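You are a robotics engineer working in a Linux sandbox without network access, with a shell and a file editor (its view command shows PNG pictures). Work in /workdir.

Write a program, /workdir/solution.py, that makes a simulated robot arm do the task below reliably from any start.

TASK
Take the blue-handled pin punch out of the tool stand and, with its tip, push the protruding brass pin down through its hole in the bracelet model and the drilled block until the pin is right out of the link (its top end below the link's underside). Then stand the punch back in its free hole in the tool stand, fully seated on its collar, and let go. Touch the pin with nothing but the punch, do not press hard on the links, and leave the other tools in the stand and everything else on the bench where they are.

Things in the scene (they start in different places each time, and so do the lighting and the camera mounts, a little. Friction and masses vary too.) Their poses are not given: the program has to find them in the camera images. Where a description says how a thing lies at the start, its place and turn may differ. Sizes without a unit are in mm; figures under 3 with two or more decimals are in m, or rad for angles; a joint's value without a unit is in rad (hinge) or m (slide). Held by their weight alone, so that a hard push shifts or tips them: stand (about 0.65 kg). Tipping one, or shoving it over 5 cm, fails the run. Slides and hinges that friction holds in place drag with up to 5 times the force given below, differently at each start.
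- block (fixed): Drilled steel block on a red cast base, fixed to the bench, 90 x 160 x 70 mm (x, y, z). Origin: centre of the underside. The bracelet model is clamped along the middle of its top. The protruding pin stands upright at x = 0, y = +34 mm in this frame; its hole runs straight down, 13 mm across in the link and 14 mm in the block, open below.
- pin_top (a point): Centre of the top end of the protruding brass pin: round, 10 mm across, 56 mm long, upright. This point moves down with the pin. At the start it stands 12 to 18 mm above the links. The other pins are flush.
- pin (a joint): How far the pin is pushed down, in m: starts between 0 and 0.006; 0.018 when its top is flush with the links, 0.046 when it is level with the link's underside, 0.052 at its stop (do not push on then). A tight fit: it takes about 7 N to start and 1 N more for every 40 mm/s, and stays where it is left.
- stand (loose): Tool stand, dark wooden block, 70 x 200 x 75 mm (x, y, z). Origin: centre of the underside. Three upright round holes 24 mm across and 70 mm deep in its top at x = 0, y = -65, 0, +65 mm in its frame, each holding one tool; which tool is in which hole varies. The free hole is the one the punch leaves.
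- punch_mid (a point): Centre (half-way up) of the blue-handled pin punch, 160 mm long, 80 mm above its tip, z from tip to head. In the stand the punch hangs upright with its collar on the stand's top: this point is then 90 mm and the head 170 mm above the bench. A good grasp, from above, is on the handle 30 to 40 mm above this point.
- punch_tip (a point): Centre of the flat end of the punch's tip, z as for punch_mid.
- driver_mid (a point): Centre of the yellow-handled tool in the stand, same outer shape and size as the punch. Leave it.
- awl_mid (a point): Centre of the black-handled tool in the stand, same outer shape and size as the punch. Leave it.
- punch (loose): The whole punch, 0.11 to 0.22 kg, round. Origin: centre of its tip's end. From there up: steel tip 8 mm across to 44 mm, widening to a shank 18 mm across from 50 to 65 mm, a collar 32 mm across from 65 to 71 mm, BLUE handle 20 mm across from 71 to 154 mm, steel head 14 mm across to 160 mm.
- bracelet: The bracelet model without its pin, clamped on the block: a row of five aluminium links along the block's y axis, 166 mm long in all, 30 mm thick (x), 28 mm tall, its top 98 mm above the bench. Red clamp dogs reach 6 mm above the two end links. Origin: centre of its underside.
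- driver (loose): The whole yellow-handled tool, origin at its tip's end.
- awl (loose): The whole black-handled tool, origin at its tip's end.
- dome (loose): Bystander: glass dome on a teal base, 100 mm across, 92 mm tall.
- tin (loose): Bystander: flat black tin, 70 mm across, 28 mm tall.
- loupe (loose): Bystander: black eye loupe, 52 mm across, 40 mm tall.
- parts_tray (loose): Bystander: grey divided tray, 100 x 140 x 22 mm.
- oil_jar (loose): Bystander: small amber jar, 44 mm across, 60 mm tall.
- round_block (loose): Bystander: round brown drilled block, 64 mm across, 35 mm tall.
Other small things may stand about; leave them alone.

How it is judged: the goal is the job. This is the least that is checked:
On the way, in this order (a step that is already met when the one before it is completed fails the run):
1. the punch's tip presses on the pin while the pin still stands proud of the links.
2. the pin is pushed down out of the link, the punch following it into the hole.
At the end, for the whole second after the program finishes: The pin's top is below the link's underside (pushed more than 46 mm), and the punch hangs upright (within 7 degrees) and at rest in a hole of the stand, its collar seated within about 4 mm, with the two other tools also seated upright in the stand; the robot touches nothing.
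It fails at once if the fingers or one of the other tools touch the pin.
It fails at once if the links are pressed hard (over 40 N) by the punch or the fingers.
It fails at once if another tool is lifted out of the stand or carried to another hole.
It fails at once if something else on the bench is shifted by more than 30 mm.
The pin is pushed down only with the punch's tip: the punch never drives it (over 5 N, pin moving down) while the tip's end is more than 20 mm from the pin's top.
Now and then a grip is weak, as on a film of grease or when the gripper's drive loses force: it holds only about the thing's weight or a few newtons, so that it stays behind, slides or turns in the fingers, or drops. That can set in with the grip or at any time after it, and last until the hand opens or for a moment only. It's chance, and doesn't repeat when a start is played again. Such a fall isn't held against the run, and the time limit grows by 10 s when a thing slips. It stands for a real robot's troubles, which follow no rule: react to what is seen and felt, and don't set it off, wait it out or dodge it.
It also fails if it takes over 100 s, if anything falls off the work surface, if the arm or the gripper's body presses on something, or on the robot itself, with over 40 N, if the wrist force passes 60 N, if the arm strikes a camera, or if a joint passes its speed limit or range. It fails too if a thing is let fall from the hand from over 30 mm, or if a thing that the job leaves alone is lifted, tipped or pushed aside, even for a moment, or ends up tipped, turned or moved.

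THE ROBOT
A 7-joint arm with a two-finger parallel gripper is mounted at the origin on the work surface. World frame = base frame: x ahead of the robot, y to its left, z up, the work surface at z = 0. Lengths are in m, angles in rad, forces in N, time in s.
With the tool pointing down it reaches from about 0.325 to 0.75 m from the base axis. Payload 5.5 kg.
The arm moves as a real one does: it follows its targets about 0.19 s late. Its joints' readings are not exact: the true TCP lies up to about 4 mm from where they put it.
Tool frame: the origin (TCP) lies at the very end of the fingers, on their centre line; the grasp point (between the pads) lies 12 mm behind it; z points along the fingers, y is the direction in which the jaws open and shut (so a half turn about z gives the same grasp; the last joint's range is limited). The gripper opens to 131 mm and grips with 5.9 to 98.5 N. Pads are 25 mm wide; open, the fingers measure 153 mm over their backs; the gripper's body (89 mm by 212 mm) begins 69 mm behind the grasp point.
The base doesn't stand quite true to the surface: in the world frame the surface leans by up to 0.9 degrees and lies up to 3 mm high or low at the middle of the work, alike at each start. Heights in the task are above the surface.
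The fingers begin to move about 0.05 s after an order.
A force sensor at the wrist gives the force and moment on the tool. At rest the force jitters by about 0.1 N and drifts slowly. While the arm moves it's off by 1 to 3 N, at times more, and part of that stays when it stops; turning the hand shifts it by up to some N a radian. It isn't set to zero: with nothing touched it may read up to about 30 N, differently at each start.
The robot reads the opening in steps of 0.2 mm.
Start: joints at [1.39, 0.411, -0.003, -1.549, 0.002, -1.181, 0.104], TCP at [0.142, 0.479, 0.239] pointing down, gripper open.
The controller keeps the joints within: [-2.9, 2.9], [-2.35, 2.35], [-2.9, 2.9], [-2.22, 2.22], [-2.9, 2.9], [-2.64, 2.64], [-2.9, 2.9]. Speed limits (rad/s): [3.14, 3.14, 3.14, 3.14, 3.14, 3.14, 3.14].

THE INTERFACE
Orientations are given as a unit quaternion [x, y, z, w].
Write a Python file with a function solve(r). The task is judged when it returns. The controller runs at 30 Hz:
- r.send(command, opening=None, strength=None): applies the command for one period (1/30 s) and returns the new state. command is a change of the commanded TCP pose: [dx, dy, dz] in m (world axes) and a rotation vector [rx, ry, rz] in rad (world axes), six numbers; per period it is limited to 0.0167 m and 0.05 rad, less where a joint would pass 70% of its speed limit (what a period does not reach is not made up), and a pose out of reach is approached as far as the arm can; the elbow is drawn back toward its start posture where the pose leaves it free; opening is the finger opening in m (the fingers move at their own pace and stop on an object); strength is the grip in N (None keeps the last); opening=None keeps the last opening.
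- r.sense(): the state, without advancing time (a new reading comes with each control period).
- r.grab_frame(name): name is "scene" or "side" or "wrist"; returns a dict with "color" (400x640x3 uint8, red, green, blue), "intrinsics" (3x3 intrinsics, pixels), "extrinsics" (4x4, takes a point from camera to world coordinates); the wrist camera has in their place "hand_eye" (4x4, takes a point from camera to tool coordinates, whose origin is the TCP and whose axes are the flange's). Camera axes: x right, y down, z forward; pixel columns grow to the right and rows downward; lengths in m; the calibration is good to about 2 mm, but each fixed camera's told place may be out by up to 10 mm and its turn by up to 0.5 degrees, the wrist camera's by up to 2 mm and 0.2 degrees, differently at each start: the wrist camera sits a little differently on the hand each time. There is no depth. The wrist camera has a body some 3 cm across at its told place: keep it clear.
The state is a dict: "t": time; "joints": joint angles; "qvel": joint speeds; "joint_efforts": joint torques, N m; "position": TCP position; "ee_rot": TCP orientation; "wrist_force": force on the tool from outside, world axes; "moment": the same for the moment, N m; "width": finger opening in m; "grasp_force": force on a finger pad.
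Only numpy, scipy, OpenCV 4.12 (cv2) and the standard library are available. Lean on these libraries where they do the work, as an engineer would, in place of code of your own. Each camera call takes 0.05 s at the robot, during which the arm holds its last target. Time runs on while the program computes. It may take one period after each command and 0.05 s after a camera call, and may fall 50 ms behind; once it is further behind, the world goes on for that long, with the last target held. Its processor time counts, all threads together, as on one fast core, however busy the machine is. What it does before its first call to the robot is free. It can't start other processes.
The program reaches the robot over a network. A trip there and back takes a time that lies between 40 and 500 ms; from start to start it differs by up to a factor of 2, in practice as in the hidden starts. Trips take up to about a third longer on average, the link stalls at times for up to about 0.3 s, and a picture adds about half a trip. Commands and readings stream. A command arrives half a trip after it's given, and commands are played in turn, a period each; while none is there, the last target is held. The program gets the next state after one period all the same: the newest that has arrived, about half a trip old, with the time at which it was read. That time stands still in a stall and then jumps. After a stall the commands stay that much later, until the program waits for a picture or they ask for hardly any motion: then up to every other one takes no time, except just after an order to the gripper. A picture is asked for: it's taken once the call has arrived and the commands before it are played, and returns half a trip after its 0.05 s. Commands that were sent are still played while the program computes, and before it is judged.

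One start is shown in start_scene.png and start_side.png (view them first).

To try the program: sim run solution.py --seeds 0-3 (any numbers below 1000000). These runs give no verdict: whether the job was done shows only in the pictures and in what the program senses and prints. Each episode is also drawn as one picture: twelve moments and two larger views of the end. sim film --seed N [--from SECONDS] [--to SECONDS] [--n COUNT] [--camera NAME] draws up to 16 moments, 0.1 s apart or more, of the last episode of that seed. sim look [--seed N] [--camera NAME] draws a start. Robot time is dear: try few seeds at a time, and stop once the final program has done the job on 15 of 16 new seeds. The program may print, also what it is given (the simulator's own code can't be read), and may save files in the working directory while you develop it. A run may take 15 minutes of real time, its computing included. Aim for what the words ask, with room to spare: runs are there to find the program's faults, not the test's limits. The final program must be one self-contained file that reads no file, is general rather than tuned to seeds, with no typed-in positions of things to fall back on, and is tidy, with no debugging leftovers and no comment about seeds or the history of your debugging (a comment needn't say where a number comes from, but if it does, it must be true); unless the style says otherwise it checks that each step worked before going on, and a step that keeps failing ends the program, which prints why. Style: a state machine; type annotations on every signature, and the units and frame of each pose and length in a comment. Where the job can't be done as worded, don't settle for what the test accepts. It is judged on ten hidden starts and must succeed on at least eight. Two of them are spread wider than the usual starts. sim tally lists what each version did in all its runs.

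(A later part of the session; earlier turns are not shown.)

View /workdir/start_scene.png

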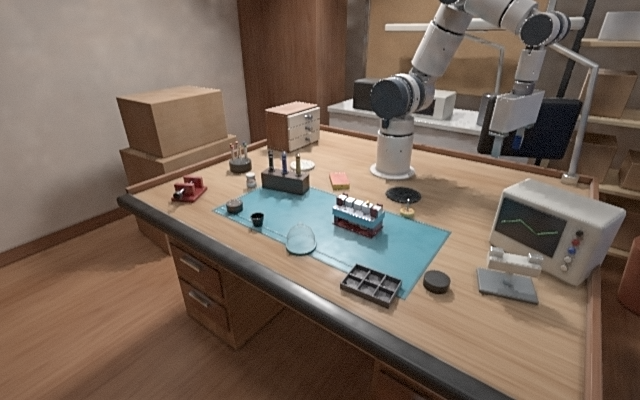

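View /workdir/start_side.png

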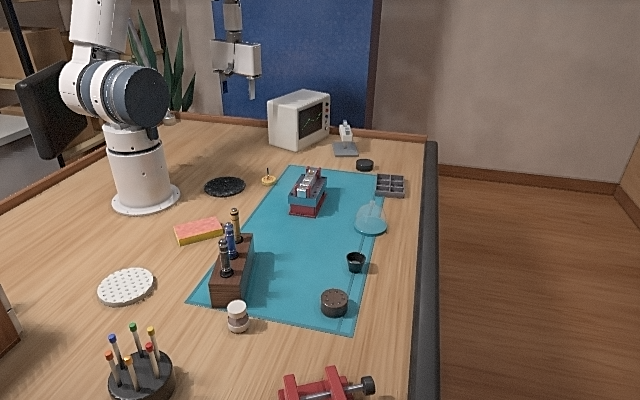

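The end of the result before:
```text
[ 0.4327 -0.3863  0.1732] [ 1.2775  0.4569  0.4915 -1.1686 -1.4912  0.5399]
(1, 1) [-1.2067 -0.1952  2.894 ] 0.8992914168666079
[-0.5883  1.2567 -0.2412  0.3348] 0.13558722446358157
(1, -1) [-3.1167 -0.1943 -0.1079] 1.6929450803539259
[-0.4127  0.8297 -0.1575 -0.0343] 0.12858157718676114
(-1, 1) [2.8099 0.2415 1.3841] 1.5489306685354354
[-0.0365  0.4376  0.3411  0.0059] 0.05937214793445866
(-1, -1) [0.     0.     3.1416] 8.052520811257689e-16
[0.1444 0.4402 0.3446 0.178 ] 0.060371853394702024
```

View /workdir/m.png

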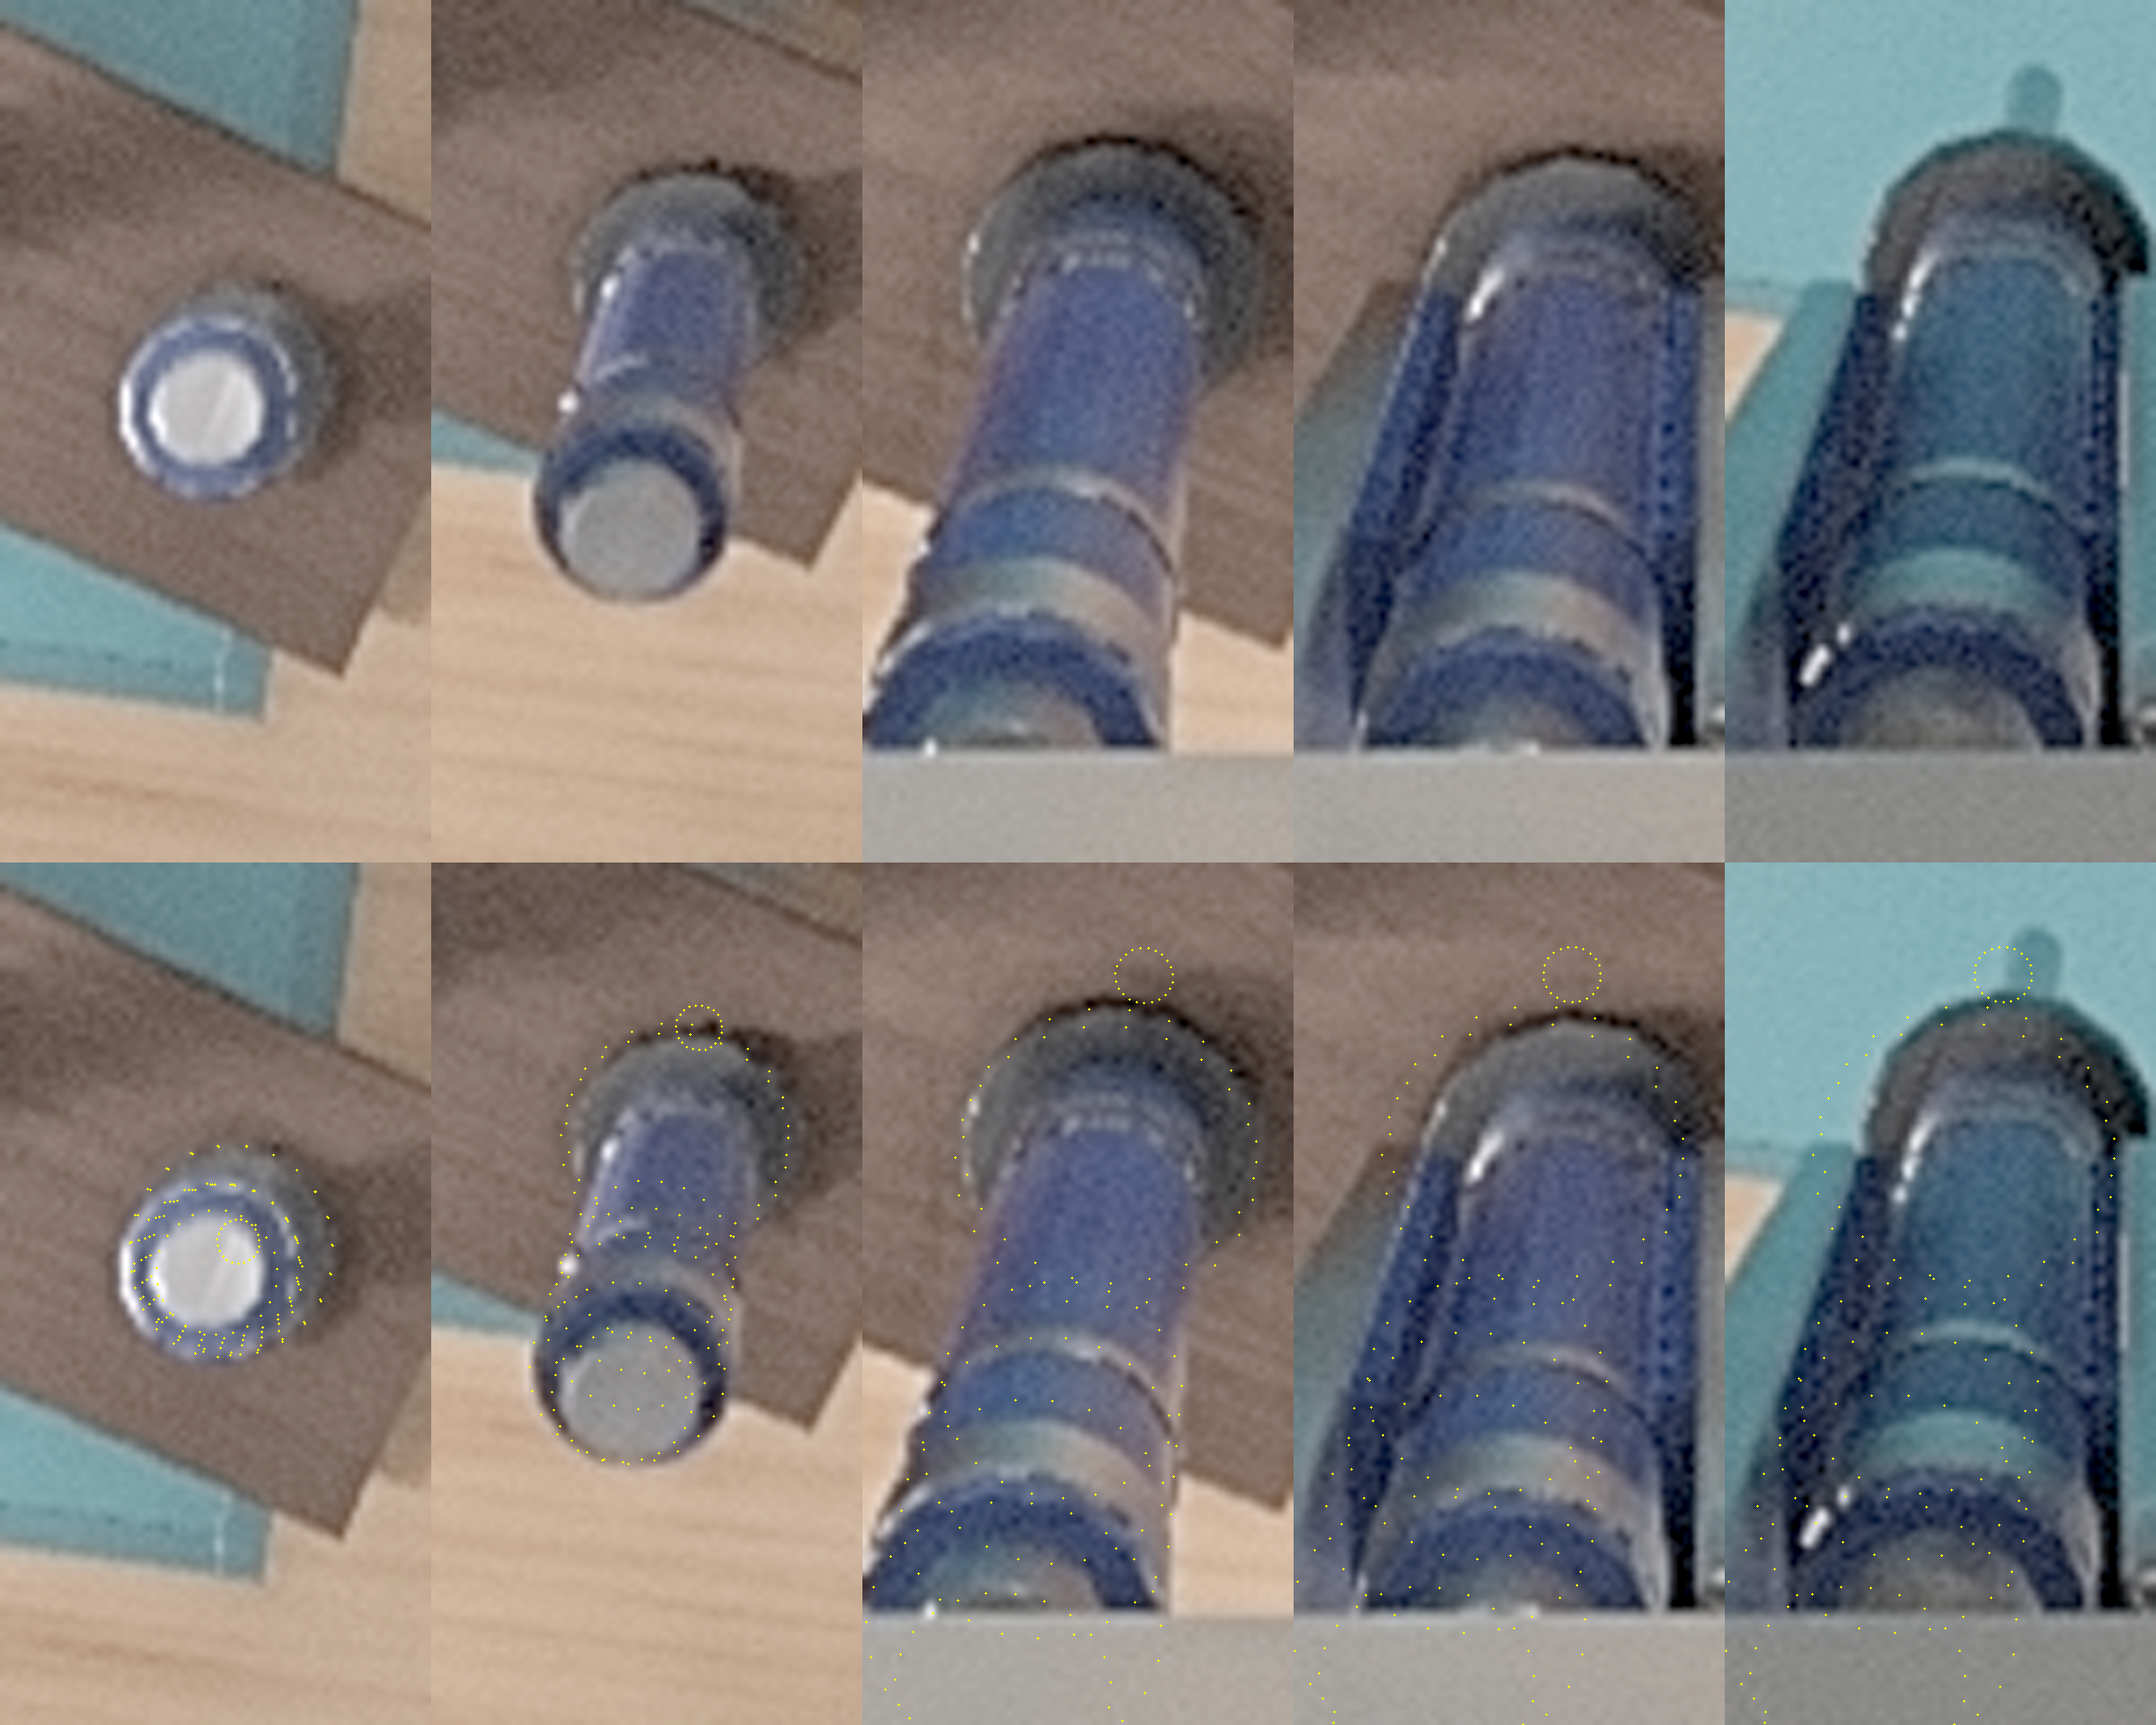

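```bash
cd /workdir; cat > t.py <<'E'
import cv2,numpy as np,pickle,glob
from scipy.spatial.transform import Rotation as R
np.set_printoptions(precision=4,suppress=True,linewidth=150)
o,log=pickle.load(open('d/p2.pkl','rb'))
o1=pickle.load(open(glob.glob('d/probe*')[0],'rb'))
S=[s for c,s in log[::3]]+[s for _,_,s in o1]
Q=np.array([s['joints'] for s in S]);P=np.array([s['position'] for s in S])
ax='zyzyzyz';sn=[1,1,1,-1,1,-1,1]
M=R.identity(len(Q));Ms=[M]
for i in range(7): M=M*R.from_euler(ax[i],sn[i]*Q[:,i]);Ms.append(M)
cols=[(0,2),(2,2),(3,0),(4,0),(4,2),(5,0),(6,0),(6,2),(1,1),(3,1),(5,1),(1,0),(7,0),(7,1)]
A=np.stack([Ms[i].as_matrix()[:,:,k] for i,k in cols],-1).reshape(-1,len(cols))
x=np.linalg.lstsq(A,P.ravel(),rcond=None)[0];print(list(zip(cols,x.round(4))),abs(A@x-P.ravel()).max())
C=np.cumsum([c[:3] for c,s in log],0)+[.142,.479,.239]
im=np.full((600,1900,3),255,np.uint8)
for k,col in enumerate([(0,0,255),(0,160,0),(255,0,0)]):
    pts=np.array([[s['t']*55,300-(s['position'][k]-C[i,k])*60000] for i,(c,s) in enumerate(log)]).clip(-10,3000)
    cv2.polylines(im,[pts.astype(np.int32)],False,col)
for y in range(0,600,60): cv2.line(im,(0,y),(1900,y),(220,220,220))
for t in range(35): cv2.line(im,(t*55,290),(t*55,310),0)
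cv2.imwrite('m.png',im)
W={t:(f,s) for t,f,s in o if 'hand_eye' in f}
f,s=W['p3'];M=np.eye(4); M[:3,:3]=R.from_quat(s['ee_rot']).as_matrix(); M[:3,3]=s['position'];M=M@f['hand_eye'];K=f['intrinsics']
def proj(P): c=(P-M[:3,3])@M[:3,:3]; return (c@K.T)[...,:2]/c[...,2:]
H=np.array([0.4332,-0.3866,0.1732]);a=0.15+np.linspace(-.6,.6,15)
for h in range(64,162,2):
    uv=proj(H+np.c_[10*np.cos(a),10*np.sin(a),0*a+h-160]/1000).astype(np.float32)
    c=cv2.remap(f['color'],uv[None,:,0],uv[None,:,1],1)[0].astype(float).mean(0); print(h,c.round(),round((c[2]-c[1])/(c[2]+10),2))
E
python3 t.py
```

View /workdir/m.png

```text
[((0, 2), np.float64(0.3554)), ((2, 2), np.float64(0.4363)), ((3, 0), np.float64(0.0)), ((4, 0), np.float64(-0.0)), ((4, 2), np.float64(0.3494)), ((5, 0), np.float64(0.0)), ((6, 0), np.float64(0.0)), ((6, 2), np.float64(0.3842)), ((1, 1), np.float64(0.1194)), ((3, 1), np.float64(-0.0977)), ((5, 1), np.float64(-0.0742)), ((1, 0), np.float64(-0.0)), ((7, 0), np.float64(-0.0)), ((7, 1), np.float64(-0.0))] 2.525757381022231e-15
64 [29. 32. 40.] 0.16
66 [29. 32. 44.] 0.21
68 [36. 40. 54.] 0.22
70 [40. 45. 62.] 0.23
72 [46. 51. 69.] 0.23
74 [50. 55. 72.] 0.21
76 [62. 66. 82.] 0.18
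78 [69. 72. 87.] 0.16
80 [64. 66. 81.] 0.17
82 [67. 69. 86.] 0.17
84 [73. 76. 95.] 0.18
86 [67. 71. 94.] 0.22
88 [58. 63. 91.] 0.28
90 [57. 63. 95.] 0.3
92 [57. 63. 97.] 0.32
94 [57. 64. 99.] 0.32
96 [56. 63. 98.] 0.33
98 [54. 61. 96.] 0.34
100 [54. 61. 96.] 0.34
102 [53. 60. 96.] 0.34
104 [52. 59. 95.] 0.34
106 [53. 60. 95.] 0.34
108 [53. 60. 95.] 0.33
110 [51. 58. 93.] 0.34
112 [52. 59. 94.] 0.33
114 [53. 60. 94.] 0.33
116 [53. 60. 94.] 0.32
118 [54. 62. 95.] 0.32
120 [55. 64. 97.] 0.31
122 [54. 63. 95.] 0.31
124 [55. 64. 95.] 0.3
126 [54. 62. 91.] 0.28
128 [57. 62. 85.] 0.24
130 [80. 83. 99.] 0.15
132 [ 89.  93. 108.] 0.13
134 [60. 66. 89.] 0.22
136 [57. 68. 96.] 0.27
138 [ 57.  69. 100.] 0.28
140 [56. 68. 98.] 0.28
142 [56. 66. 91.] 0.25
144 [77. 84. 98.] 0.13
146 [ 97. 101. 106.] 0.04
148 [ 97. 100. 102.] 0.02
150 [103. 106. 113.] 0.06
152 [68. 75. 95.] 0.19
154 [47. 57. 86.] 0.3
156 [33. 44. 73.] 0.36
158 [36. 46. 74.] 0.33
160 [46. 56. 77.] 0.24
```

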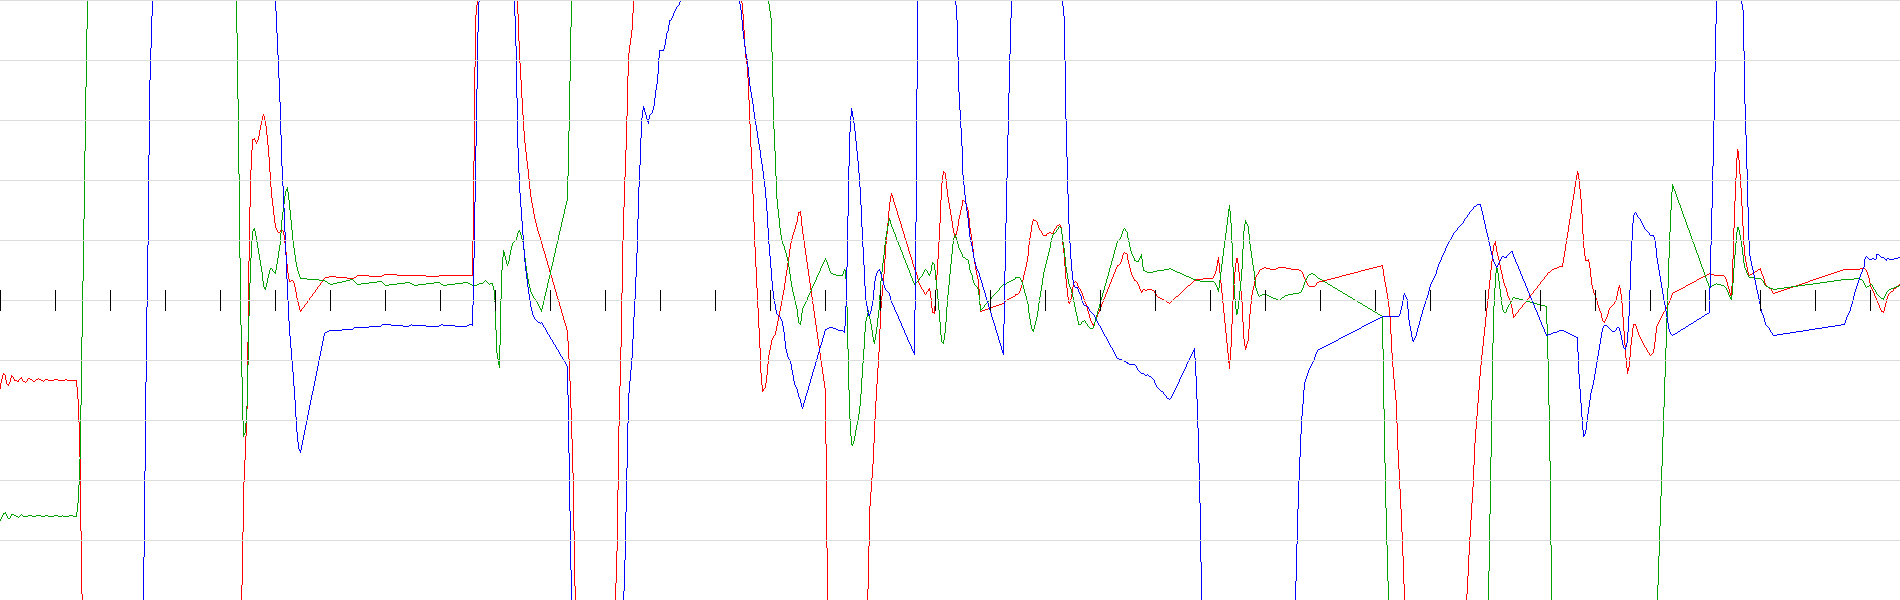

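```bash
cd /workdir; cat > t.py <<'E'
import cv2,numpy as np,pickle,glob
np.set_printoptions(precision=3,suppress=True,linewidth=150)
o,log=pickle.load(open('d/p2.pkl','rb'))
W={t:(f,s) for t,f,s in o if 'hand_eye' in f}
I=[]
for t in ['p3','grasp','lift','mat','over','over2','push']:
    im=cv2.resize(W[t][0]['color'][190:300,275:328,::-1],None,fx=5.5,fy=9,interpolation=cv2.INTER_CUBIC)
    I.append((255*(im/255.)**.7).astype(np.uint8))
cv2.imwrite('m.png',np.hstack(I))
for c,s in log:
    if 20<s['t']<23.3 and int(s['t']*30)%2: print(round(s['t'],2),s['position']*1000,s['wrist_force'],s['width'],round(s['grasp_force'],1))
E
python3 t.py
```

View /workdir/m.png

```text
20.32 [ 435.567 -389.025  109.032] [  6.377  10.489 -17.873] 0.060074999999999996 0.0
20.38 [ 435.638 -388.948  109.002] [  6.287  10.347 -17.844] 0.060074999999999996 0.0
20.45 [ 435.797 -388.813  108.978] [  6.432  10.546 -17.92 ] 0.060074999999999996 0.0
20.51 [ 435.704 -388.93   108.942] [  6.409  10.426 -18.041] 0.060074999999999996 0.0
20.57 [ 435.444 -389.204  108.931] [  6.466  10.352 -17.877] 0.058275 0.0
20.66 [ 435.301 -389.357  108.898] [  6.462  10.424 -18.056] 0.04365 0.0
20.71 [ 435.25  -389.351  108.829] [  6.484  10.575 -18.123] 0.032625 0.0
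20.78 [ 435.173 -389.5    108.773] [  6.117  10.037 -18.324] 0.019125 50.0
20.86 [ 435.177 -389.537  108.751] [  6.385  10.699 -17.182] 0.019125 50.0
20.9 [ 435.176 -389.541  108.732] [  6.318  11.062 -16.096] 0.019125 50.0
20.93 [ 435.172 -389.542  108.731] [  6.255  11.22  -16.046] 0.019125 50.0
20.99 [ 435.143 -389.529  108.662] [  6.232  10.965 -16.065] 0.019575 18.4
21.06 [ 435.048 -389.506  108.52 ] [  6.365  10.621 -16.702] 0.019575 12.5
21.12 [ 435.017 -389.507  108.481] [  6.385  10.691 -16.546] 0.019575 12.2
21.13 [ 435.013 -389.507  108.473] [  6.447  10.733 -16.638] 0.019575 12.2
21.18 [ 434.984 -389.491  108.403] [  6.4    10.703 -16.581] 0.019575 12.2
21.26 [ 434.946 -389.482  108.341] [  6.517  10.422 -16.632] 0.019575 12.2
21.73 [ 435.329 -389.666  109.402] [  6.344  10.733 -19.087] 0.019575 12.2
21.78 [ 435.341 -389.682  109.432] [  6.407  10.793 -19.17 ] 0.019575 12.2
21.85 [ 435.348 -389.688  109.451] [  6.4    10.783 -19.107] 0.019575 12.2
21.92 [ 435.354 -389.696  109.464] [  6.26   10.777 -19.038] 0.019575 12.2
21.98 [ 435.36  -389.699  109.474] [  6.263  10.809 -19.081] 0.019575 12.2
22.06 [ 435.381 -389.699  109.527] [  6.258  10.815 -19.153] 0.019575 12.2
22.12 [ 435.53  -389.765  109.878] [  6.363  10.608 -19.398] 0.019575 12.2
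22.38 [ 434.339 -388.811  123.008] [  6.228  11.148 -19.287] 0.019125 50.0
22.44 [ 435.399 -389.899  127.527] [  6.314  10.501 -18.306] 0.019125 50.0
22.5 [ 435.686 -390.227  129.727] [  6.364  10.294 -18.539] 0.019125 50.0
22.58 [ 434.878 -389.384  130.647] [  6.067  10.485 -20.147] 0.019125 50.0
22.65 [ 434.179 -388.673  133.65 ] [  5.504  10.683 -20.466] 0.019125 50.0
22.73 [ 434.674 -389.009  141.033] [  5.818  10.26  -19.337] 0.019125 50.0
22.77 [ 435.141 -389.355  147.197] [  6.319  10.215 -19.786] 0.019125 50.0
22.91 [ 435.488 -389.94   164.857] [  5.938  10.636 -18.487] 0.019125 50.0
22.99 [ 435.535 -389.902  175.941] [  5.329  10.867 -19.604] 0.019125 50.0
23.05 [ 435.525 -389.918  183.731] [  5.399  10.188 -18.49 ] 0.019125 50.0
23.11 [ 435.516 -389.948  191.451] [  5.664  10.839 -19.163] 0.019125 50.0
23.12 [ 435.516 -389.956  193.626] [  5.993  10.841 -18.714] 0.019125 50.0
23.18 [ 435.512 -389.974  200.019] [  5.248  10.953 -19.627] 0.019125 50.0
23.26 [ 435.538 -390.001  210.024] [  5.886  10.545 -18.782] 0.019125 50.0
```

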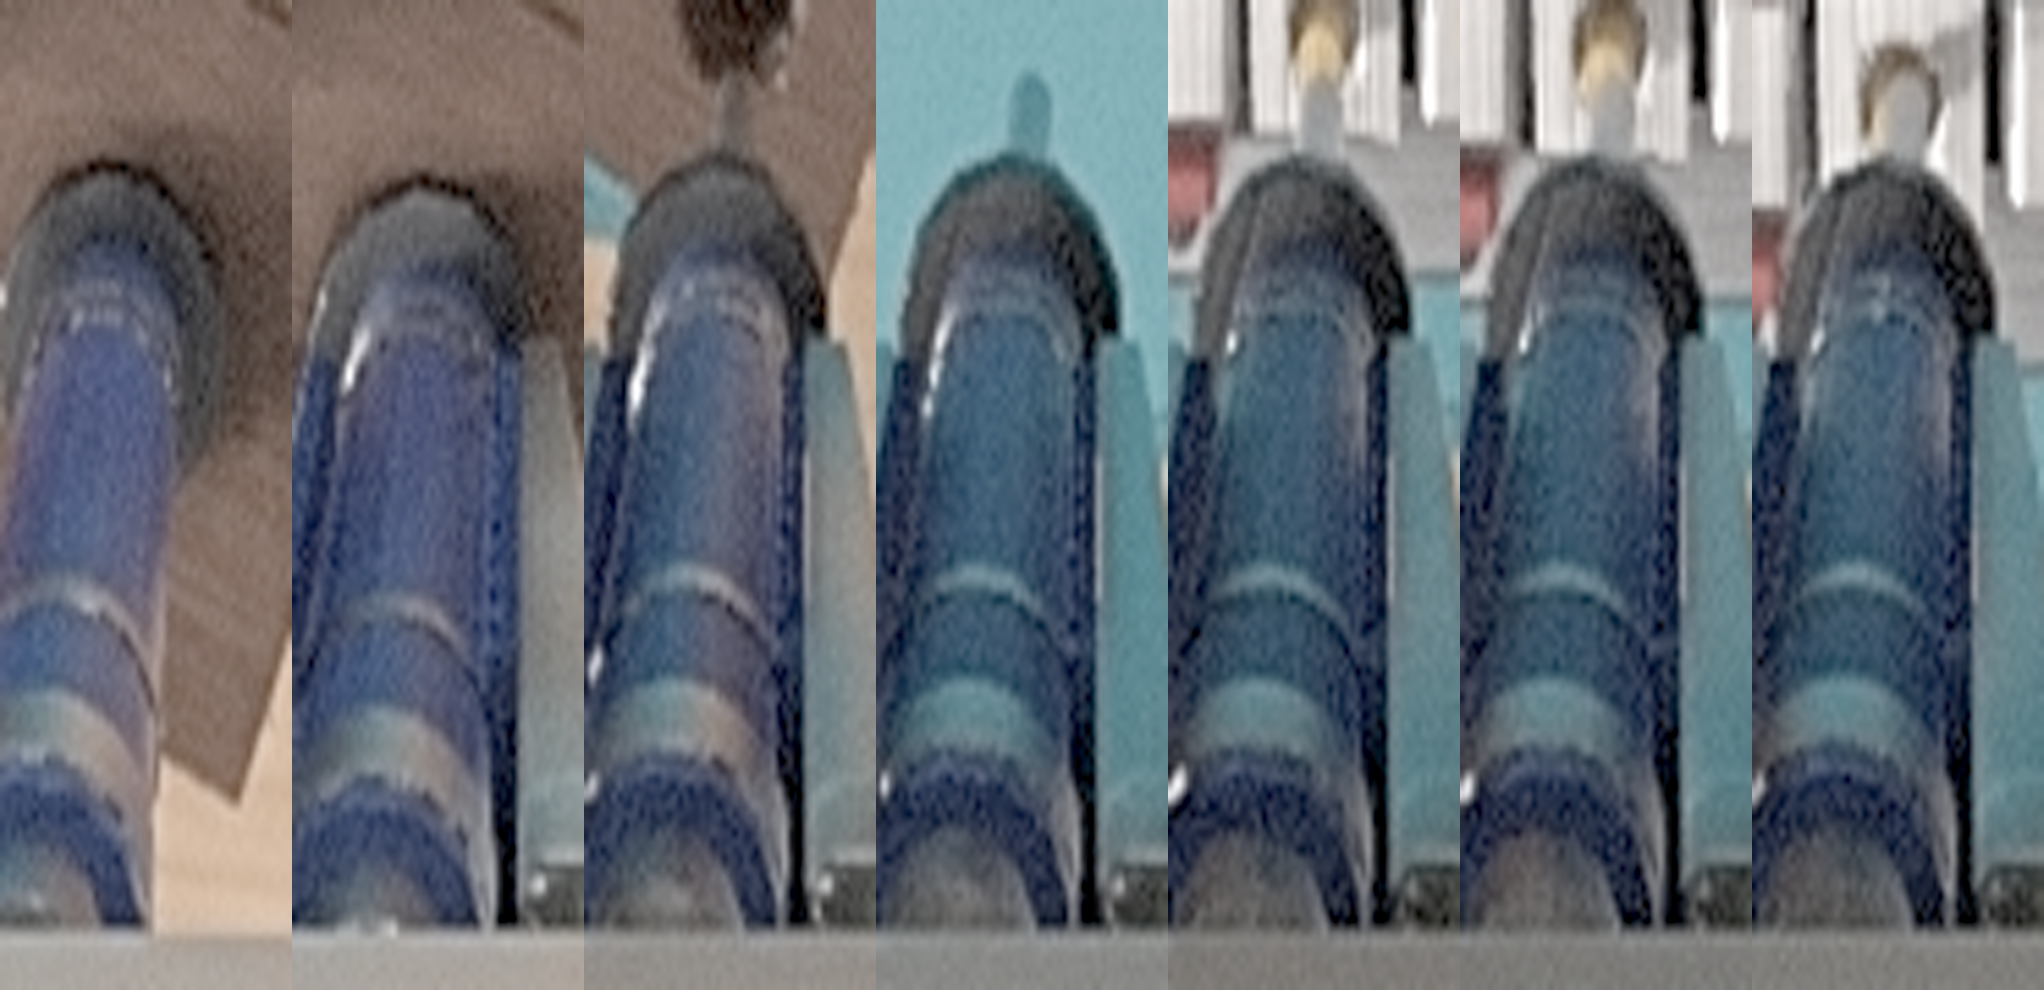

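```bash
cd /workdir; cat > vision.py <<'E'
"""Push a bracelet's pin out with the blue pin punch, then stand the punch back in its hole.

Units are m, rad, N and s unless a comment says otherwise. Frames:
  world: the robot's base frame, as the joint readings give it (z up).
  tool:  origin at the TCP, z along the fingers, y along the jaws' travel, +x on the camera's side.
  punch: origin at the tip's end, z toward the head.
The joint readings are off by millimetres, so every fine alignment compares two things seen by
the wrist camera, and every contact is approached slowly enough to be felt in time.
"""
from __future__ import annotations

import itertools
from collections import Counter, deque
from dataclasses import dataclass
from enum import Enum, auto
from typing import Any, Callable

import cv2
import numpy as np
from scipy.spatial.transform import Rotation

Array = np.ndarray
UP = np.array([0.0, 0.0, 1.0])  # world
PERIOD = 1 / 30  # s

# The punch: lengths in m, heights in the punch frame.
PUNCH_LENGTH = 0.160
HANDLE_TOP = 0.154
HANDLE_RADIUS = 0.010
HEAD_RADIUS = 0.007
COLLAR_BOTTOM = 0.065
COLLAR_RADIUS = 0.016
TIP_RADIUS = 0.004
HANDLE_RING = 0.131  # thin bright ring on the handle
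HANDLE_BAND = (0.1438, 0.1515)  # edges of the broad steel band on the handle
GRASP_HEIGHT = 0.111

# The bench: lengths in m, heights above the work surface.
STAND_TOP = 0.075
STAND_HOLE_RADIUS = 0.012
HEAD_TOP = 0.170
LINK_TOP = 0.098
LINK_PITCH = 0.034
DOG_OFFSET = 0.020  # from the bracelet's centre line to a clamp dog's
REACH = (0.31, 0.77)  # distance from the base axis at which the job's things are looked for

# The hand: lengths in m, tool frame.
PAD_Z = -0.012  # the grasp point
FINGER_BOX = (0.015, 0.014, 0.085)  # half width (x), thickness (y), length (z), with a margin
BODY_ROW = 290  # px: the gripper's body hides the wrist picture below this row


class StepFailed(Exception):
    """A step did not have the result it should have."""


# ---------------------------------------------------------------------------------------------
# Vision
# ---------------------------------------------------------------------------------------------

@dataclass
class View:
    """A wrist picture and where it was taken from."""

    image: Array  # float32 RGB
    clear: Array  # float32, 1 where the hand does not hide the scene
    intrinsics: Array  # 3x3, px
    hand_eye: Array  # 4x4, camera to tool, m
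    tool: Array  # 4x4, tool to world, m

    @property
    def eye(self) -> Array:
        """The camera's place (m, world)."""
        return transform(self.tool, self.hand_eye[:3, 3])

    def project(self, points: Array, in_tool: bool = False) -> Array:
        """Pixels of points (m, world, or tool frame if in_tool)."""
        camera = self.hand_eye if in_tool else self.tool @ self.hand_eye
        rays = (points - camera[:3, 3]) @ (camera[:3, :3] @ self.intrinsics.T)
        return (rays[..., :2] / rays[..., 2:]).astype(np.float32)

    def at_height(self, point: Array, z: float) -> Array:
        """Slides a point along its line of sight to height z (m, world)."""
        return self.eye + (point - self.eye) * (z - self.eye[2]) / (point[..., 2:] - self.eye[2])


@dataclass
class Bracelet:
    """Where the bracelet lies."""

    hole: Array  # mouth of the protruding pin's hole, on the links' top (m, world)
    along: Array  # unit vector from that hole toward the flush pins (world)
    top: float  # height of the links' top as the flush pins' spacing gives it (m, world)
    score: float


@dataclass
class Hold:
    """How the punch sits between the fingers."""

    pose: Array  # x, y of its axis at the pads, length out to the tip (m), lean to x, y (rad); tool

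    @property
    def axis(self) -> Array:
        """Unit vector from head to tip (tool frame)."""
        return punch_frames(self.pose[None])[0][0, 2] * -1

    @property
    def tip(self) -> Array:
        """The tip's end (m, tool frame)."""
        return punch_frames(self.pose[None])[1][0]

    @property
    def length(self) -> float:
        """From the pads to the tip's end (m)."""
        return float(self.pose[2])


def transform(matrix: Array, points: Array) -> Array:
    """Applies a 4x4 pose to points (m)."""
    return points @ matrix[:3, :3].T + matrix[:3, 3]


def unit(vector: Array) -> Array:
    return vector / np.linalg.norm(vector, axis=-1, keepdims=True)


def flat_distance(a: Array, b: Array) -> Array:
    """Horizontal distance between points (m, world)."""
    return np.linalg.norm((a - b)[..., :2], axis=-1)


def make_view(frame: dict[str, Any], tool: Array, opening: float) -> View:
    """Wraps a wrist frame taken at pose tool (4x4, tool to world) with the jaws opening m apart."""
    image = frame["color"].astype(np.float32)
    view = View(image, np.ones(image.shape[:2], np.float32), np.asarray(frame["intrinsics"]),
                np.asarray(frame["hand_eye"]), tool)
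    view.clear[BODY_ROW - 15:] = 0
    half, thick, long = FINGER_BOX
    for side in (-1, 1):
        faces = (side * (opening / 2 - 0.004), side * (opening / 2 + thick))
        corners = np.array(list(itertools.product((-half, half), faces, (0.003, -long))))
        cv2.fillConvexPoly(view.clear, cv2.convexHull(view.project(corners, True).astype(np.int32)), 0)
    return view


def sample(picture: Array, pixels: Array) -> Array:
    """Bilinear samples of a picture at a 2-D array of pixels; zero outside it."""
    return cv2.remap(picture, pixels, None, cv2.INTER_LINEAR)


def level_grid(centre: Array, half: float, step: float) -> Array:
    """A level square of points about centre (m, world); rows run along x, columns along y."""
    count = int(round(half / step))
    ticks = np.arange(-count, count + 1) * step
    return centre + np.stack(np.meshgrid(ticks, ticks, [0.0], indexing="ij"), -1)[:, :, 0]


def disc(radius: float) -> Array:
    """A filled circle of the given radius (cells) as a uint8 kernel."""
    return cv2.getStructuringElement(cv2.MORPH_ELLIPSE, (2 * int(round(radius)) + 1,) * 2)


def blueness(image: Array) -> Array:
    red, green, blue = np.moveaxis(image, -1, 0)
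    return np.clip((blue - np.maximum(red, green)) / (blue + 10), 0, 0.35)


def yellowness(image: Array) -> Array:
    warm = (image[..., 0] + image[..., 1]) / 2
    return (warm - image[..., 2]) / (warm + 20)


def redness(image: Array) -> Array:
    red, green, blue = np.moveaxis(image, -1, 0)
    return np.clip(np.minimum(red - green, red - 2 * green + blue) / (red + 20), 0, 0.3)


def peaks(score: Array, spacing: int, floor: float, most: int) -> Array:
    """Indices of the highest local maxima above floor, best first, at least spacing cells apart."""
    found = np.argwhere((score >= cv2.dilate(score, disc(spacing))) & (score > floor))
    return found[np.argsort(-score[tuple(found.T)])[:most]]


def find_standing_punches(views: list[View]) -> list[Array]:
    """Likely places of the standing punch's head (m, world), best first."""
    grid = level_grid(np.array([0.1, 0.0, 0.0]), 0.72, 0.004)[180:]
    total, weight = np.zeros((2, *grid.shape[:2]), np.float32)
    for view in views:
        blue = cv2.GaussianBlur(blueness(view.image), (0, 0), 1.0) * view.clear
        blue = cv2.GaussianBlur(cv2.dilate(blue, disc(2)), (0, 0), 1.5)
        for z in np.linspace(0.095, 0.160, 6):
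            pixels = view.project(grid + z * UP)
            total += sample(blue, pixels)
            weight += sample(view.clear, pixels)
    radius = np.linalg.norm(grid, axis=-1)
    score = total / (weight + 3) * ((radius > REACH[0]) & (radius < REACH[1]))
    return [grid[i, j] + HEAD_TOP * UP for i, j in peaks(score, 10, 0.06, 3)]


def find_head(view: View, guess: Array, within: float) -> Array:
    """The centre of the punch's head, at the height of guess and within that many m of it (world)."""
    step, half = 0.00025, 0.014
    size = 2 * int(round(half / step)) + 1
    slope = (guess - view.eye)[:2] / (view.eye[2] - guess[2])

    def silhouette(radius: float, depths: tuple[float, float]) -> Array:
        """A cylinder between two depths below the head (m), as seen on the head's plane."""
        angles = np.linspace(0, 2 * np.pi, 48, endpoint=False)
        circle = radius * np.c_[np.cos(angles), np.sin(angles)]
        shrink = [1 / (1 + depth / (view.eye[2] - guess[2])) for depth in depths]
        points = np.vstack([(circle - slope * depth) * k for depth, k in zip(depths, shrink)])
        cells = np.round((points[:, ::-1] + half) / step * 16).astype(np.int32)
        return cv2.fillConvexPoly(np.zeros((size, size), np.float32), cv2.convexHull(cells), 1, shift=4)

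    shoulder = PUNCH_LENGTH - HANDLE_TOP
    handle = silhouette(HANDLE_RADIUS, (shoulder, 0.08))
    band = silhouette(HANDLE_RADIUS, (shoulder, PUNCH_LENGTH - HANDLE_BAND[0]))
    cap = silhouette(HANDLE_RADIUS, (shoulder, PUNCH_LENGTH - HANDLE_BAND[1]))
    template = (handle - band + cap) * (1 - silhouette(HEAD_RADIUS, (0.0, shoulder)))
    grid = level_grid(guess, within + half, step)
    blue = sample(blueness(view.image) * view.clear, view.project(grid))
    match = cv2.matchTemplate(blue, cv2.GaussianBlur(template, (0, 0), 2.5), cv2.TM_CCOEFF)
    _, _, _, (j, i) = cv2.minMaxLoc(match)
    patch = blue[i:i + size, j:j + size]
    if patch.std() < 0.03 or np.corrcoef(patch.ravel(), template.ravel())[0, 1] < 0.45:
        raise StepFailed("no steel head on a blue handle where the punch should stand")
    return grid[i + size // 2, j + size // 2]


def triangulate(views: list[View], points: list[Array]) -> Array:
    """The point nearest to each view's line of sight through its point (m, world)."""
    rays = [unit(point - view.eye) for view, point in zip(views, points)]
    across = [np.eye(3) - np.outer(ray, ray) for ray in rays]
    return np.linalg.solve(sum(across), sum(a @ view.eye for a, view in zip(across, views)))


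def find_bracelet(view: View, centre: Array, half: float) -> Bracelet | None:
    """Looks for three flush brass pins between red dogs, within half m of centre (world).

    The height of centre is taken for that of the links' top."""
    step = 0.00125
    grid = level_grid(centre, half, step)
    pixels = view.project(grid)
    yellow = sample(yellowness(view.image), pixels)
    core = disc(0.0035 / step).astype(np.float32)
    ring = cv2.circle(disc(9).astype(np.float32), (9, 9), 6, 0, -1)
    brass = cv2.filter2D(yellow, -1, core / core.sum()) - cv2.filter2D(np.abs(yellow), -1, ring / ring.sum())
    cells = peaks(brass * sample(view.clear, pixels), 8, 0.05, 30)
    spots, strength = grid[tuple(cells.T)], brass[tuple(cells.T)]
    red = cv2.dilate(cv2.GaussianBlur(redness(view.image), (0, 0), 1.0), disc(4))
    best_score, best = 0.0, None
    for near, far in itertools.permutations(range(len(spots)), 2):
        pitch = (spots[far] - spots[near]) / 2
        if not 0.9 < np.linalg.norm(pitch) / LINK_PITCH < 1.1:
            continue
        gaps = flat_distance(spots, spots[near] + pitch)
        if gaps.min() > 0.003:
            continue
        across = np.cross(UP, unit(pitch)) * DOG_OFFSET
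        dogs = spots[near] + 0.005 * UP + [[end * pitch + side * across for side in (-1, 1)] for end in (-2, 2)]
        row = [near, int(gaps.argmin()), far]
        dog_ends = sample(red, view.project(dogs)).mean(axis=1)
        score = float(dog_ends.min() * strength[row].min())
        if dog_ends.min() > 0.07 and score > best_score:
            best_score, best = score, spots[row]
    if best is None:
        return None
    pins = np.array([centre_of_pin(view, spot) for spot in best])
    pitch = (pins[2] - pins[0]) / 2
    top = view.eye[2] - (view.eye[2] - centre[2]) * LINK_PITCH / np.linalg.norm(pitch)
    return Bracelet(pins.mean(axis=0) - 2 * pitch, unit(pitch), float(top), best_score)


def centre_of_pin(view: View, spot: Array) -> Array:
    """Refines a flush pin's centre (m, world) to a fraction of a pixel."""
    for _ in range(2):
        grid = level_grid(spot, 0.009, 0.00025)
        colour = sample(view.image, view.project(grid))
        yellow = (colour[..., 0] + colour[..., 1]) / 2 - colour[..., 2]
        radius = flat_distance(grid, spot)
        link, pin = np.median(yellow[radius > 0.0075]), np.median(yellow[radius < 0.003])
        weight = np.clip((yellow - link) / max(pin - link, 1.0), 0.2, 0.8) - 0.2 + 1e-9
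        spot = np.average(grid[radius < 0.0075], axis=0, weights=weight[radius < 0.0075])
    return spot


def find_stand_hole(view: View, guess: Array, within: float) -> Array:
    """The mouth of the stand's free hole, at the height of guess and within that many m (world)."""
    step, half = 0.0005, 0.018
    grid = level_grid(guess, within + half, step)
    shade = sample(np.log(view.image.mean(axis=-1) + 10), view.project(grid))
    template = np.linalg.norm(level_grid(np.zeros(3), half, step), axis=-1) > STAND_HOLE_RADIUS
    match = cv2.matchTemplate(shade, template.astype(np.float32), cv2.TM_CCOEFF_NORMED)
    _, score, _, (j, i) = cv2.minMaxLoc(match)
    if score < 0.5:
        raise StepFailed("the stand's free hole is not to be seen")
    return grid[i + len(template) // 2, j + len(template) // 2]


def find_plain_spots(views: list[View], start: Array, end: Array) -> list[Array]:
    """Evenly coloured patches of bench near the way from start to end (m, world), best first."""
    grid = level_grid((start + end) / 2 * [1, 1, 0], 0.24, 0.004)
    rough = np.full(grid.shape[:2], np.inf, np.float32)
    for view in views:
        pixels = view.project(grid)
        shade = sample(np.log(cv2.GaussianBlur(view.image, (0, 0), 1.0) + 10), pixels)
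        spread = (cv2.dilate(shade, disc(9)) - cv2.erode(shade, disc(9))).max(axis=-1)
        seen = cv2.erode(sample(view.clear, pixels), disc(9)) > 0.99
        rough = np.minimum(rough, np.where(seen, spread, np.inf))
    detour = flat_distance(grid, start) + flat_distance(grid, end) - flat_distance(start, end)
    radius = np.linalg.norm(grid, axis=-1)
    cost = rough + 2 * detour + 10 * ((radius < REACH[0] + 0.06) | (radius > REACH[1] - 0.1))
    return [grid[i, j] for i, j in peaks(-cost.astype(np.float32), 12, -np.inf, 3)]


def punch_frames(poses: Array) -> tuple[Array, Array]:
    """For rows of Hold.pose: the punch frame's axes (as rows) and origin (m), in the tool frame."""
    x, y, length, lean_x, lean_y = poses.T
    down = np.c_[np.sin(lean_x) * np.cos(lean_y), np.sin(lean_y), np.cos(lean_x) * np.cos(lean_y)]
    front = np.c_[np.cos(lean_x), np.zeros_like(x), -np.sin(lean_x)]
    origin = np.c_[x, y, np.full_like(x, PAD_Z)] + length[:, None] * down
    return np.stack([front, np.cross(-down, front), -down], axis=1), origin


def arc(radius: float, height: float, spread: float, count: int) -> Array:
    """Points (m, punch frame) on a circle about the held punch, on the side facing the camera."""
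    angles = np.linspace(-spread, spread, count) - 0.17
    return np.c_[radius * np.cos(angles), radius * np.sin(angles), np.full(count, height)]


def tip_outline(radius: float) -> Array:
    """Points (m, punch frame) round what shows of the held punch's tip beyond the collar."""
    sides = [arc(radius, height, np.pi / 2, 2) for height in (0.004, 0.008, 0.012, 0.016)]
    return np.vstack([arc(radius, 0.0, 1.3, 9), *sides])


# Pairs of point sets (m, punch frame) that lie on either side of an edge of the held punch.
BAND_EDGES = [np.vstack([arc(HANDLE_RADIUS, h, 0.8, 7) for h in heights]) for heights in (
    (HANDLE_BAND[0] + 0.0012, HANDLE_BAND[1] - 0.0012, HANDLE_RING, HANDLE_RING),
    (HANDLE_BAND[0] - 0.0012, HANDLE_BAND[1] + 0.0012, HANDLE_RING - 0.003, HANDLE_RING + 0.003))]
COLLAR_EDGES = [arc(COLLAR_RADIUS + d, COLLAR_BOTTOM + 0.004, 1.25, 19) for d in (0.0009, -0.0013)]
TIP_EDGES = [tip_outline(TIP_RADIUS + d) for d in (0.001, -0.001)]


def fit_hold(view: View, guess: Hold, spans: Array, use_tip: bool) -> tuple[Hold, Array]:
    """Fits the held punch's edges, searching guess.pose +- spans (m and rad, as Hold.pose).

    Returns the hold and the contrast found on the handle's bands, the collar and the tip."""
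    smooth = cv2.GaussianBlur(view.image, (0, 0), 0.6)
    shade = np.log(smooth + 15)
    steel = shade[..., 1] - 2 * blueness(smooth)

    def contrasts(poses: Array) -> Array:
        axes, origin = punch_frames(poses)

        def across(picture: Array, edges: list[Array]) -> Array:
            a, b = (view.project(points @ axes + origin[:, None], True) for points in edges)
            step = sample(picture, a) - sample(picture, b)
            return (step.T * (np.maximum(a[..., 1], b[..., 1]) < BODY_ROW).T).T

        bands = np.tanh(across(steel, BAND_EDGES) / 0.8).mean(axis=1)
        collar = np.tanh(np.linalg.norm(across(shade, COLLAR_EDGES), axis=-1) / 1.5).mean(axis=1)
        tip = np.tanh(np.linalg.norm(across(shade, TIP_EDGES).mean(axis=1), axis=-1) / 0.5)
        return np.c_[bands, collar, tip]

    weights = np.array([1.0, 1.0, float(use_tip)])
    steps = np.array([0.0008, 0.0008, 0.0016, 0.012, 0.008])
    ticks = [np.arange(-int(span / step), int(span / step) + 1) * step for span, step in zip(spans, steps)]
    pose, offsets = guess.pose, np.stack(np.meshgrid(*ticks), -1).reshape(-1, 5)
    nudges = np.array(list(itertools.product(*[(-1, 0, 1) if span else (0,) for span in spans]))) * steps
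    for scale in (1.0, 0.5, 0.5, 0.5, 0.25, 0.25, 0.25, 0.12, 0.12, 0.06, 0.06):
        found = contrasts(pose + offsets)
        best = int(np.argmax(found @ weights))
        pose, offsets = pose + offsets[best], nudges * scale
    return Hold(pose), found[best]
E
cat > t.py <<'E'
from vision import *
import pickle,glob,time
np.set_printoptions(precision=4,suppress=True,linewidth=150)
def mv(f,s):
    M=np.eye(4); M[:3,:3]=Rotation.from_quat(s['ee_rot']).as_matrix(); M[:3,3]=s['position']; return make_view(f,M,s['width'])
o1=pickle.load(open(glob.glob('d/probe*')[0],'rb')); V=[mv(f,s) for n,f,s in o1[3:]]
t=time.time();print(find_standing_punches(V[:2]),time.time()-t)
for v in V: t=time.time();print(find_bracelet(v,np.array([v.eye[0]-.03,v.eye[1],LINK_TOP]),.36),time.time()-t)
t=time.time();print(find_plain_spots(V[:2],np.array([.43,-.39,0]),np.array([.467,.17,0])),time.time()-t)
o,log=pickle.load(open('d/p2.pkl','rb'))
W=[(t,mv(f,s)) for t,f,s in o if 'hand_eye' in f]
for t,v in W:
    if t[:3] in('blk','ove','pus'): print(t,find_bracelet(v,np.array([.467,.15,LINK_TOP]),.13))
W=dict(W)
P=[find_head(W[t],np.array([.44,-.38,.17]),.03) for t in('p0','p1','p2')];print(P,triangulate([W['p0'],W['p1']],P[:2]))
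print(find_stand_hole(W['lift'],np.array([.43,-.39,.078]),.02))
h,c=fit_hold(W['grasp'],Hold(np.array([0,0,.109,0,0])),np.array([.006,.004,0,.04,.0]),False);print(h,c)
for t in ['lift','mat','over','over2','push']:
  for ut in (0,1):
    t0=time.time();g,c=fit_hold(W[t],h,np.array([0,.0007,.04,.25,.017]),ut);print(t,ut,g.pose,g.tip,c,round(time.time()-t0,2))
E
python3 t.py
```

```text
[array([ 0.436, -0.384,  0.17 ]), array([ 0.372, -0.664,  0.17 ])] 0.05730605125427246
Bracelet(hole=array([0.4638, 0.1727, 0.098 ]), along=array([ 0.1517, -0.9884,  0.    ]), top=0.09917256586722217, score=0.05284775421023369) 0.07457685470581055
Bracelet(hole=array([0.4584, 0.1735, 0.098 ]), along=array([ 0.1529, -0.9882,  0.    ]), top=0.09771124999082431, score=0.029861662536859512) 0.05432415008544922
Bracelet(hole=array([0.4748, 0.0727, 0.098 ]), along=array([-0.159 ,  0.9873,  0.    ]), top=0.09556735400372868, score=0.0480179563164711) 0.05183267593383789
Bracelet(hole=array([0.4645, 0.1737, 0.098 ]), along=array([ 0.1536, -0.9881,  0.    ]), top=0.09915387362007322, score=0.06650017201900482) 0.048401594161987305
[array([ 0.4405, -0.146 ,  0.    ]), array([ 0.4765, -0.062 ,  0.    ]), array([ 0.3325, -0.214 ,  0.    ])] 0.01321554183959961
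blk Bracelet(hole=array([0.4649, 0.1733, 0.098 ]), along=array([ 0.1528, -0.9883,  0.    ]), top=0.10023205301184873, score=0.07162616401910782)
blk Bracelet(hole=array([0.4649, 0.1733, 0.098 ]), along=array([ 0.1528, -0.9883,  0.    ]), top=0.09995928872145493, score=0.07149197161197662)
blk Bracelet(hole=array([0.465 , 0.1733, 0.098 ]), along=array([ 0.1527, -0.9883,  0.    ]), top=0.10010504702691492, score=0.07163853943347931)
blk Bracelet(hole=array([0.465 , 0.1733, 0.098 ]), along=array([ 0.1524, -0.9883,  0.    ]), top=0.10002572442669316, score=0.07181950658559799)
blk Bracelet(hole=array([0.465 , 0.1733, 0.098 ]), along=array([ 0.1526, -0.9883,  0.    ]), top=0.09990119605579295, score=0.07158925384283066)
blk Bracelet(hole=array([0.4651, 0.1733, 0.098 ]), along=array([ 0.152 , -0.9884,  0.    ]), top=0.10011622015079796, score=0.07185167819261551)
blk2 Bracelet(hole=array([0.4649, 0.1761, 0.098 ]), along=array([ 0.1565, -0.9877,  0.    ]), top=0.09954228664547815, score=0.0803990438580513)
over Bracelet(hole=array([0.4651, 0.1731, 0.098 ]), along=array([ 0.1517, -0.9884,  0.    ]), top=0.10036363013561461, score=0.06650739908218384)
over2 Bracelet(hole=array([0.4662, 0.1736, 0.098 ]), along=array([ 0.1526, -0.9883,  0.    ]), top=0.10069199239833432, score=0.06793806701898575)
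push Bracelet(hole=array([0.4651, 0.1731, 0.098 ]), along=array([ 0.1533, -0.9882,  0.    ]), top=0.10003079561805356, score=0.07109872251749039)
[array([ 0.4328, -0.3852,  0.17  ]), array([ 0.4293, -0.3862,  0.17  ]), array([ 0.4308, -0.3865,  0.17  ])] [ 0.4332 -0.386   0.181 ]
[ 0.4325 -0.3875  0.078 ]
Hold(pose=array([-0.0034,  0.0012,  0.109 ,  0.0083,  0.    ])) [0.4963 0.3711 0.1272]
lift 0 [-0.0034  0.0006  0.1152  0.057  -0.0095] [ 0.0032 -0.0005  0.103 ] [0.6041 0.5274 0.2003] 0.07
lift 1 [-0.0034  0.0007  0.114   0.033  -0.007 ] [ 0.0004 -0.0001  0.1019] [0.5951 0.4496 0.5752] 0.07
mat 0 [-0.0034  0.0007  0.1149  0.0466 -0.0025] [0.0019 0.0004 0.1028] [0.5595 0.7568 0.3366] 0.07
mat 1 [-0.0034  0.0007  0.1141  0.027  -0.0034] [-0.0003  0.0004  0.1021] [0.5359 0.6225 0.6466] 0.07
over 0 [-0.0034  0.0008  0.1145  0.042  -0.0015] [0.0014 0.0006 0.1024] [0.547  0.7769 0.3593] 0.07
over 1 [-0.0034 -0.0001  0.1055  0.162  -0.0015] [ 0.0136 -0.0003  0.0921] [0.3225 0.7163 0.8288] 0.07
over2 0 [-0.0034  0.0007  0.1146  0.0383 -0.004 ] [0.001  0.0002 0.1025] [0.5314 0.7668 0.2183] 0.07
over2 1 [-0.0034  0.0007  0.1048  0.1477  0.017 ] [0.012  0.0025 0.0917] [0.3303 0.7064 0.8448] 0.08
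push 0 [-0.0034  0.001   0.1144  0.0323  0.003 ] [0.0003 0.0013 0.1023] [0.5472 0.7615 0.1189] 0.08
push 1 [-0.0034  0.001   0.1148  0.0443  0.0115] [0.0017 0.0024 0.1027] [0.531  0.6836 0.7668] 0.08
```

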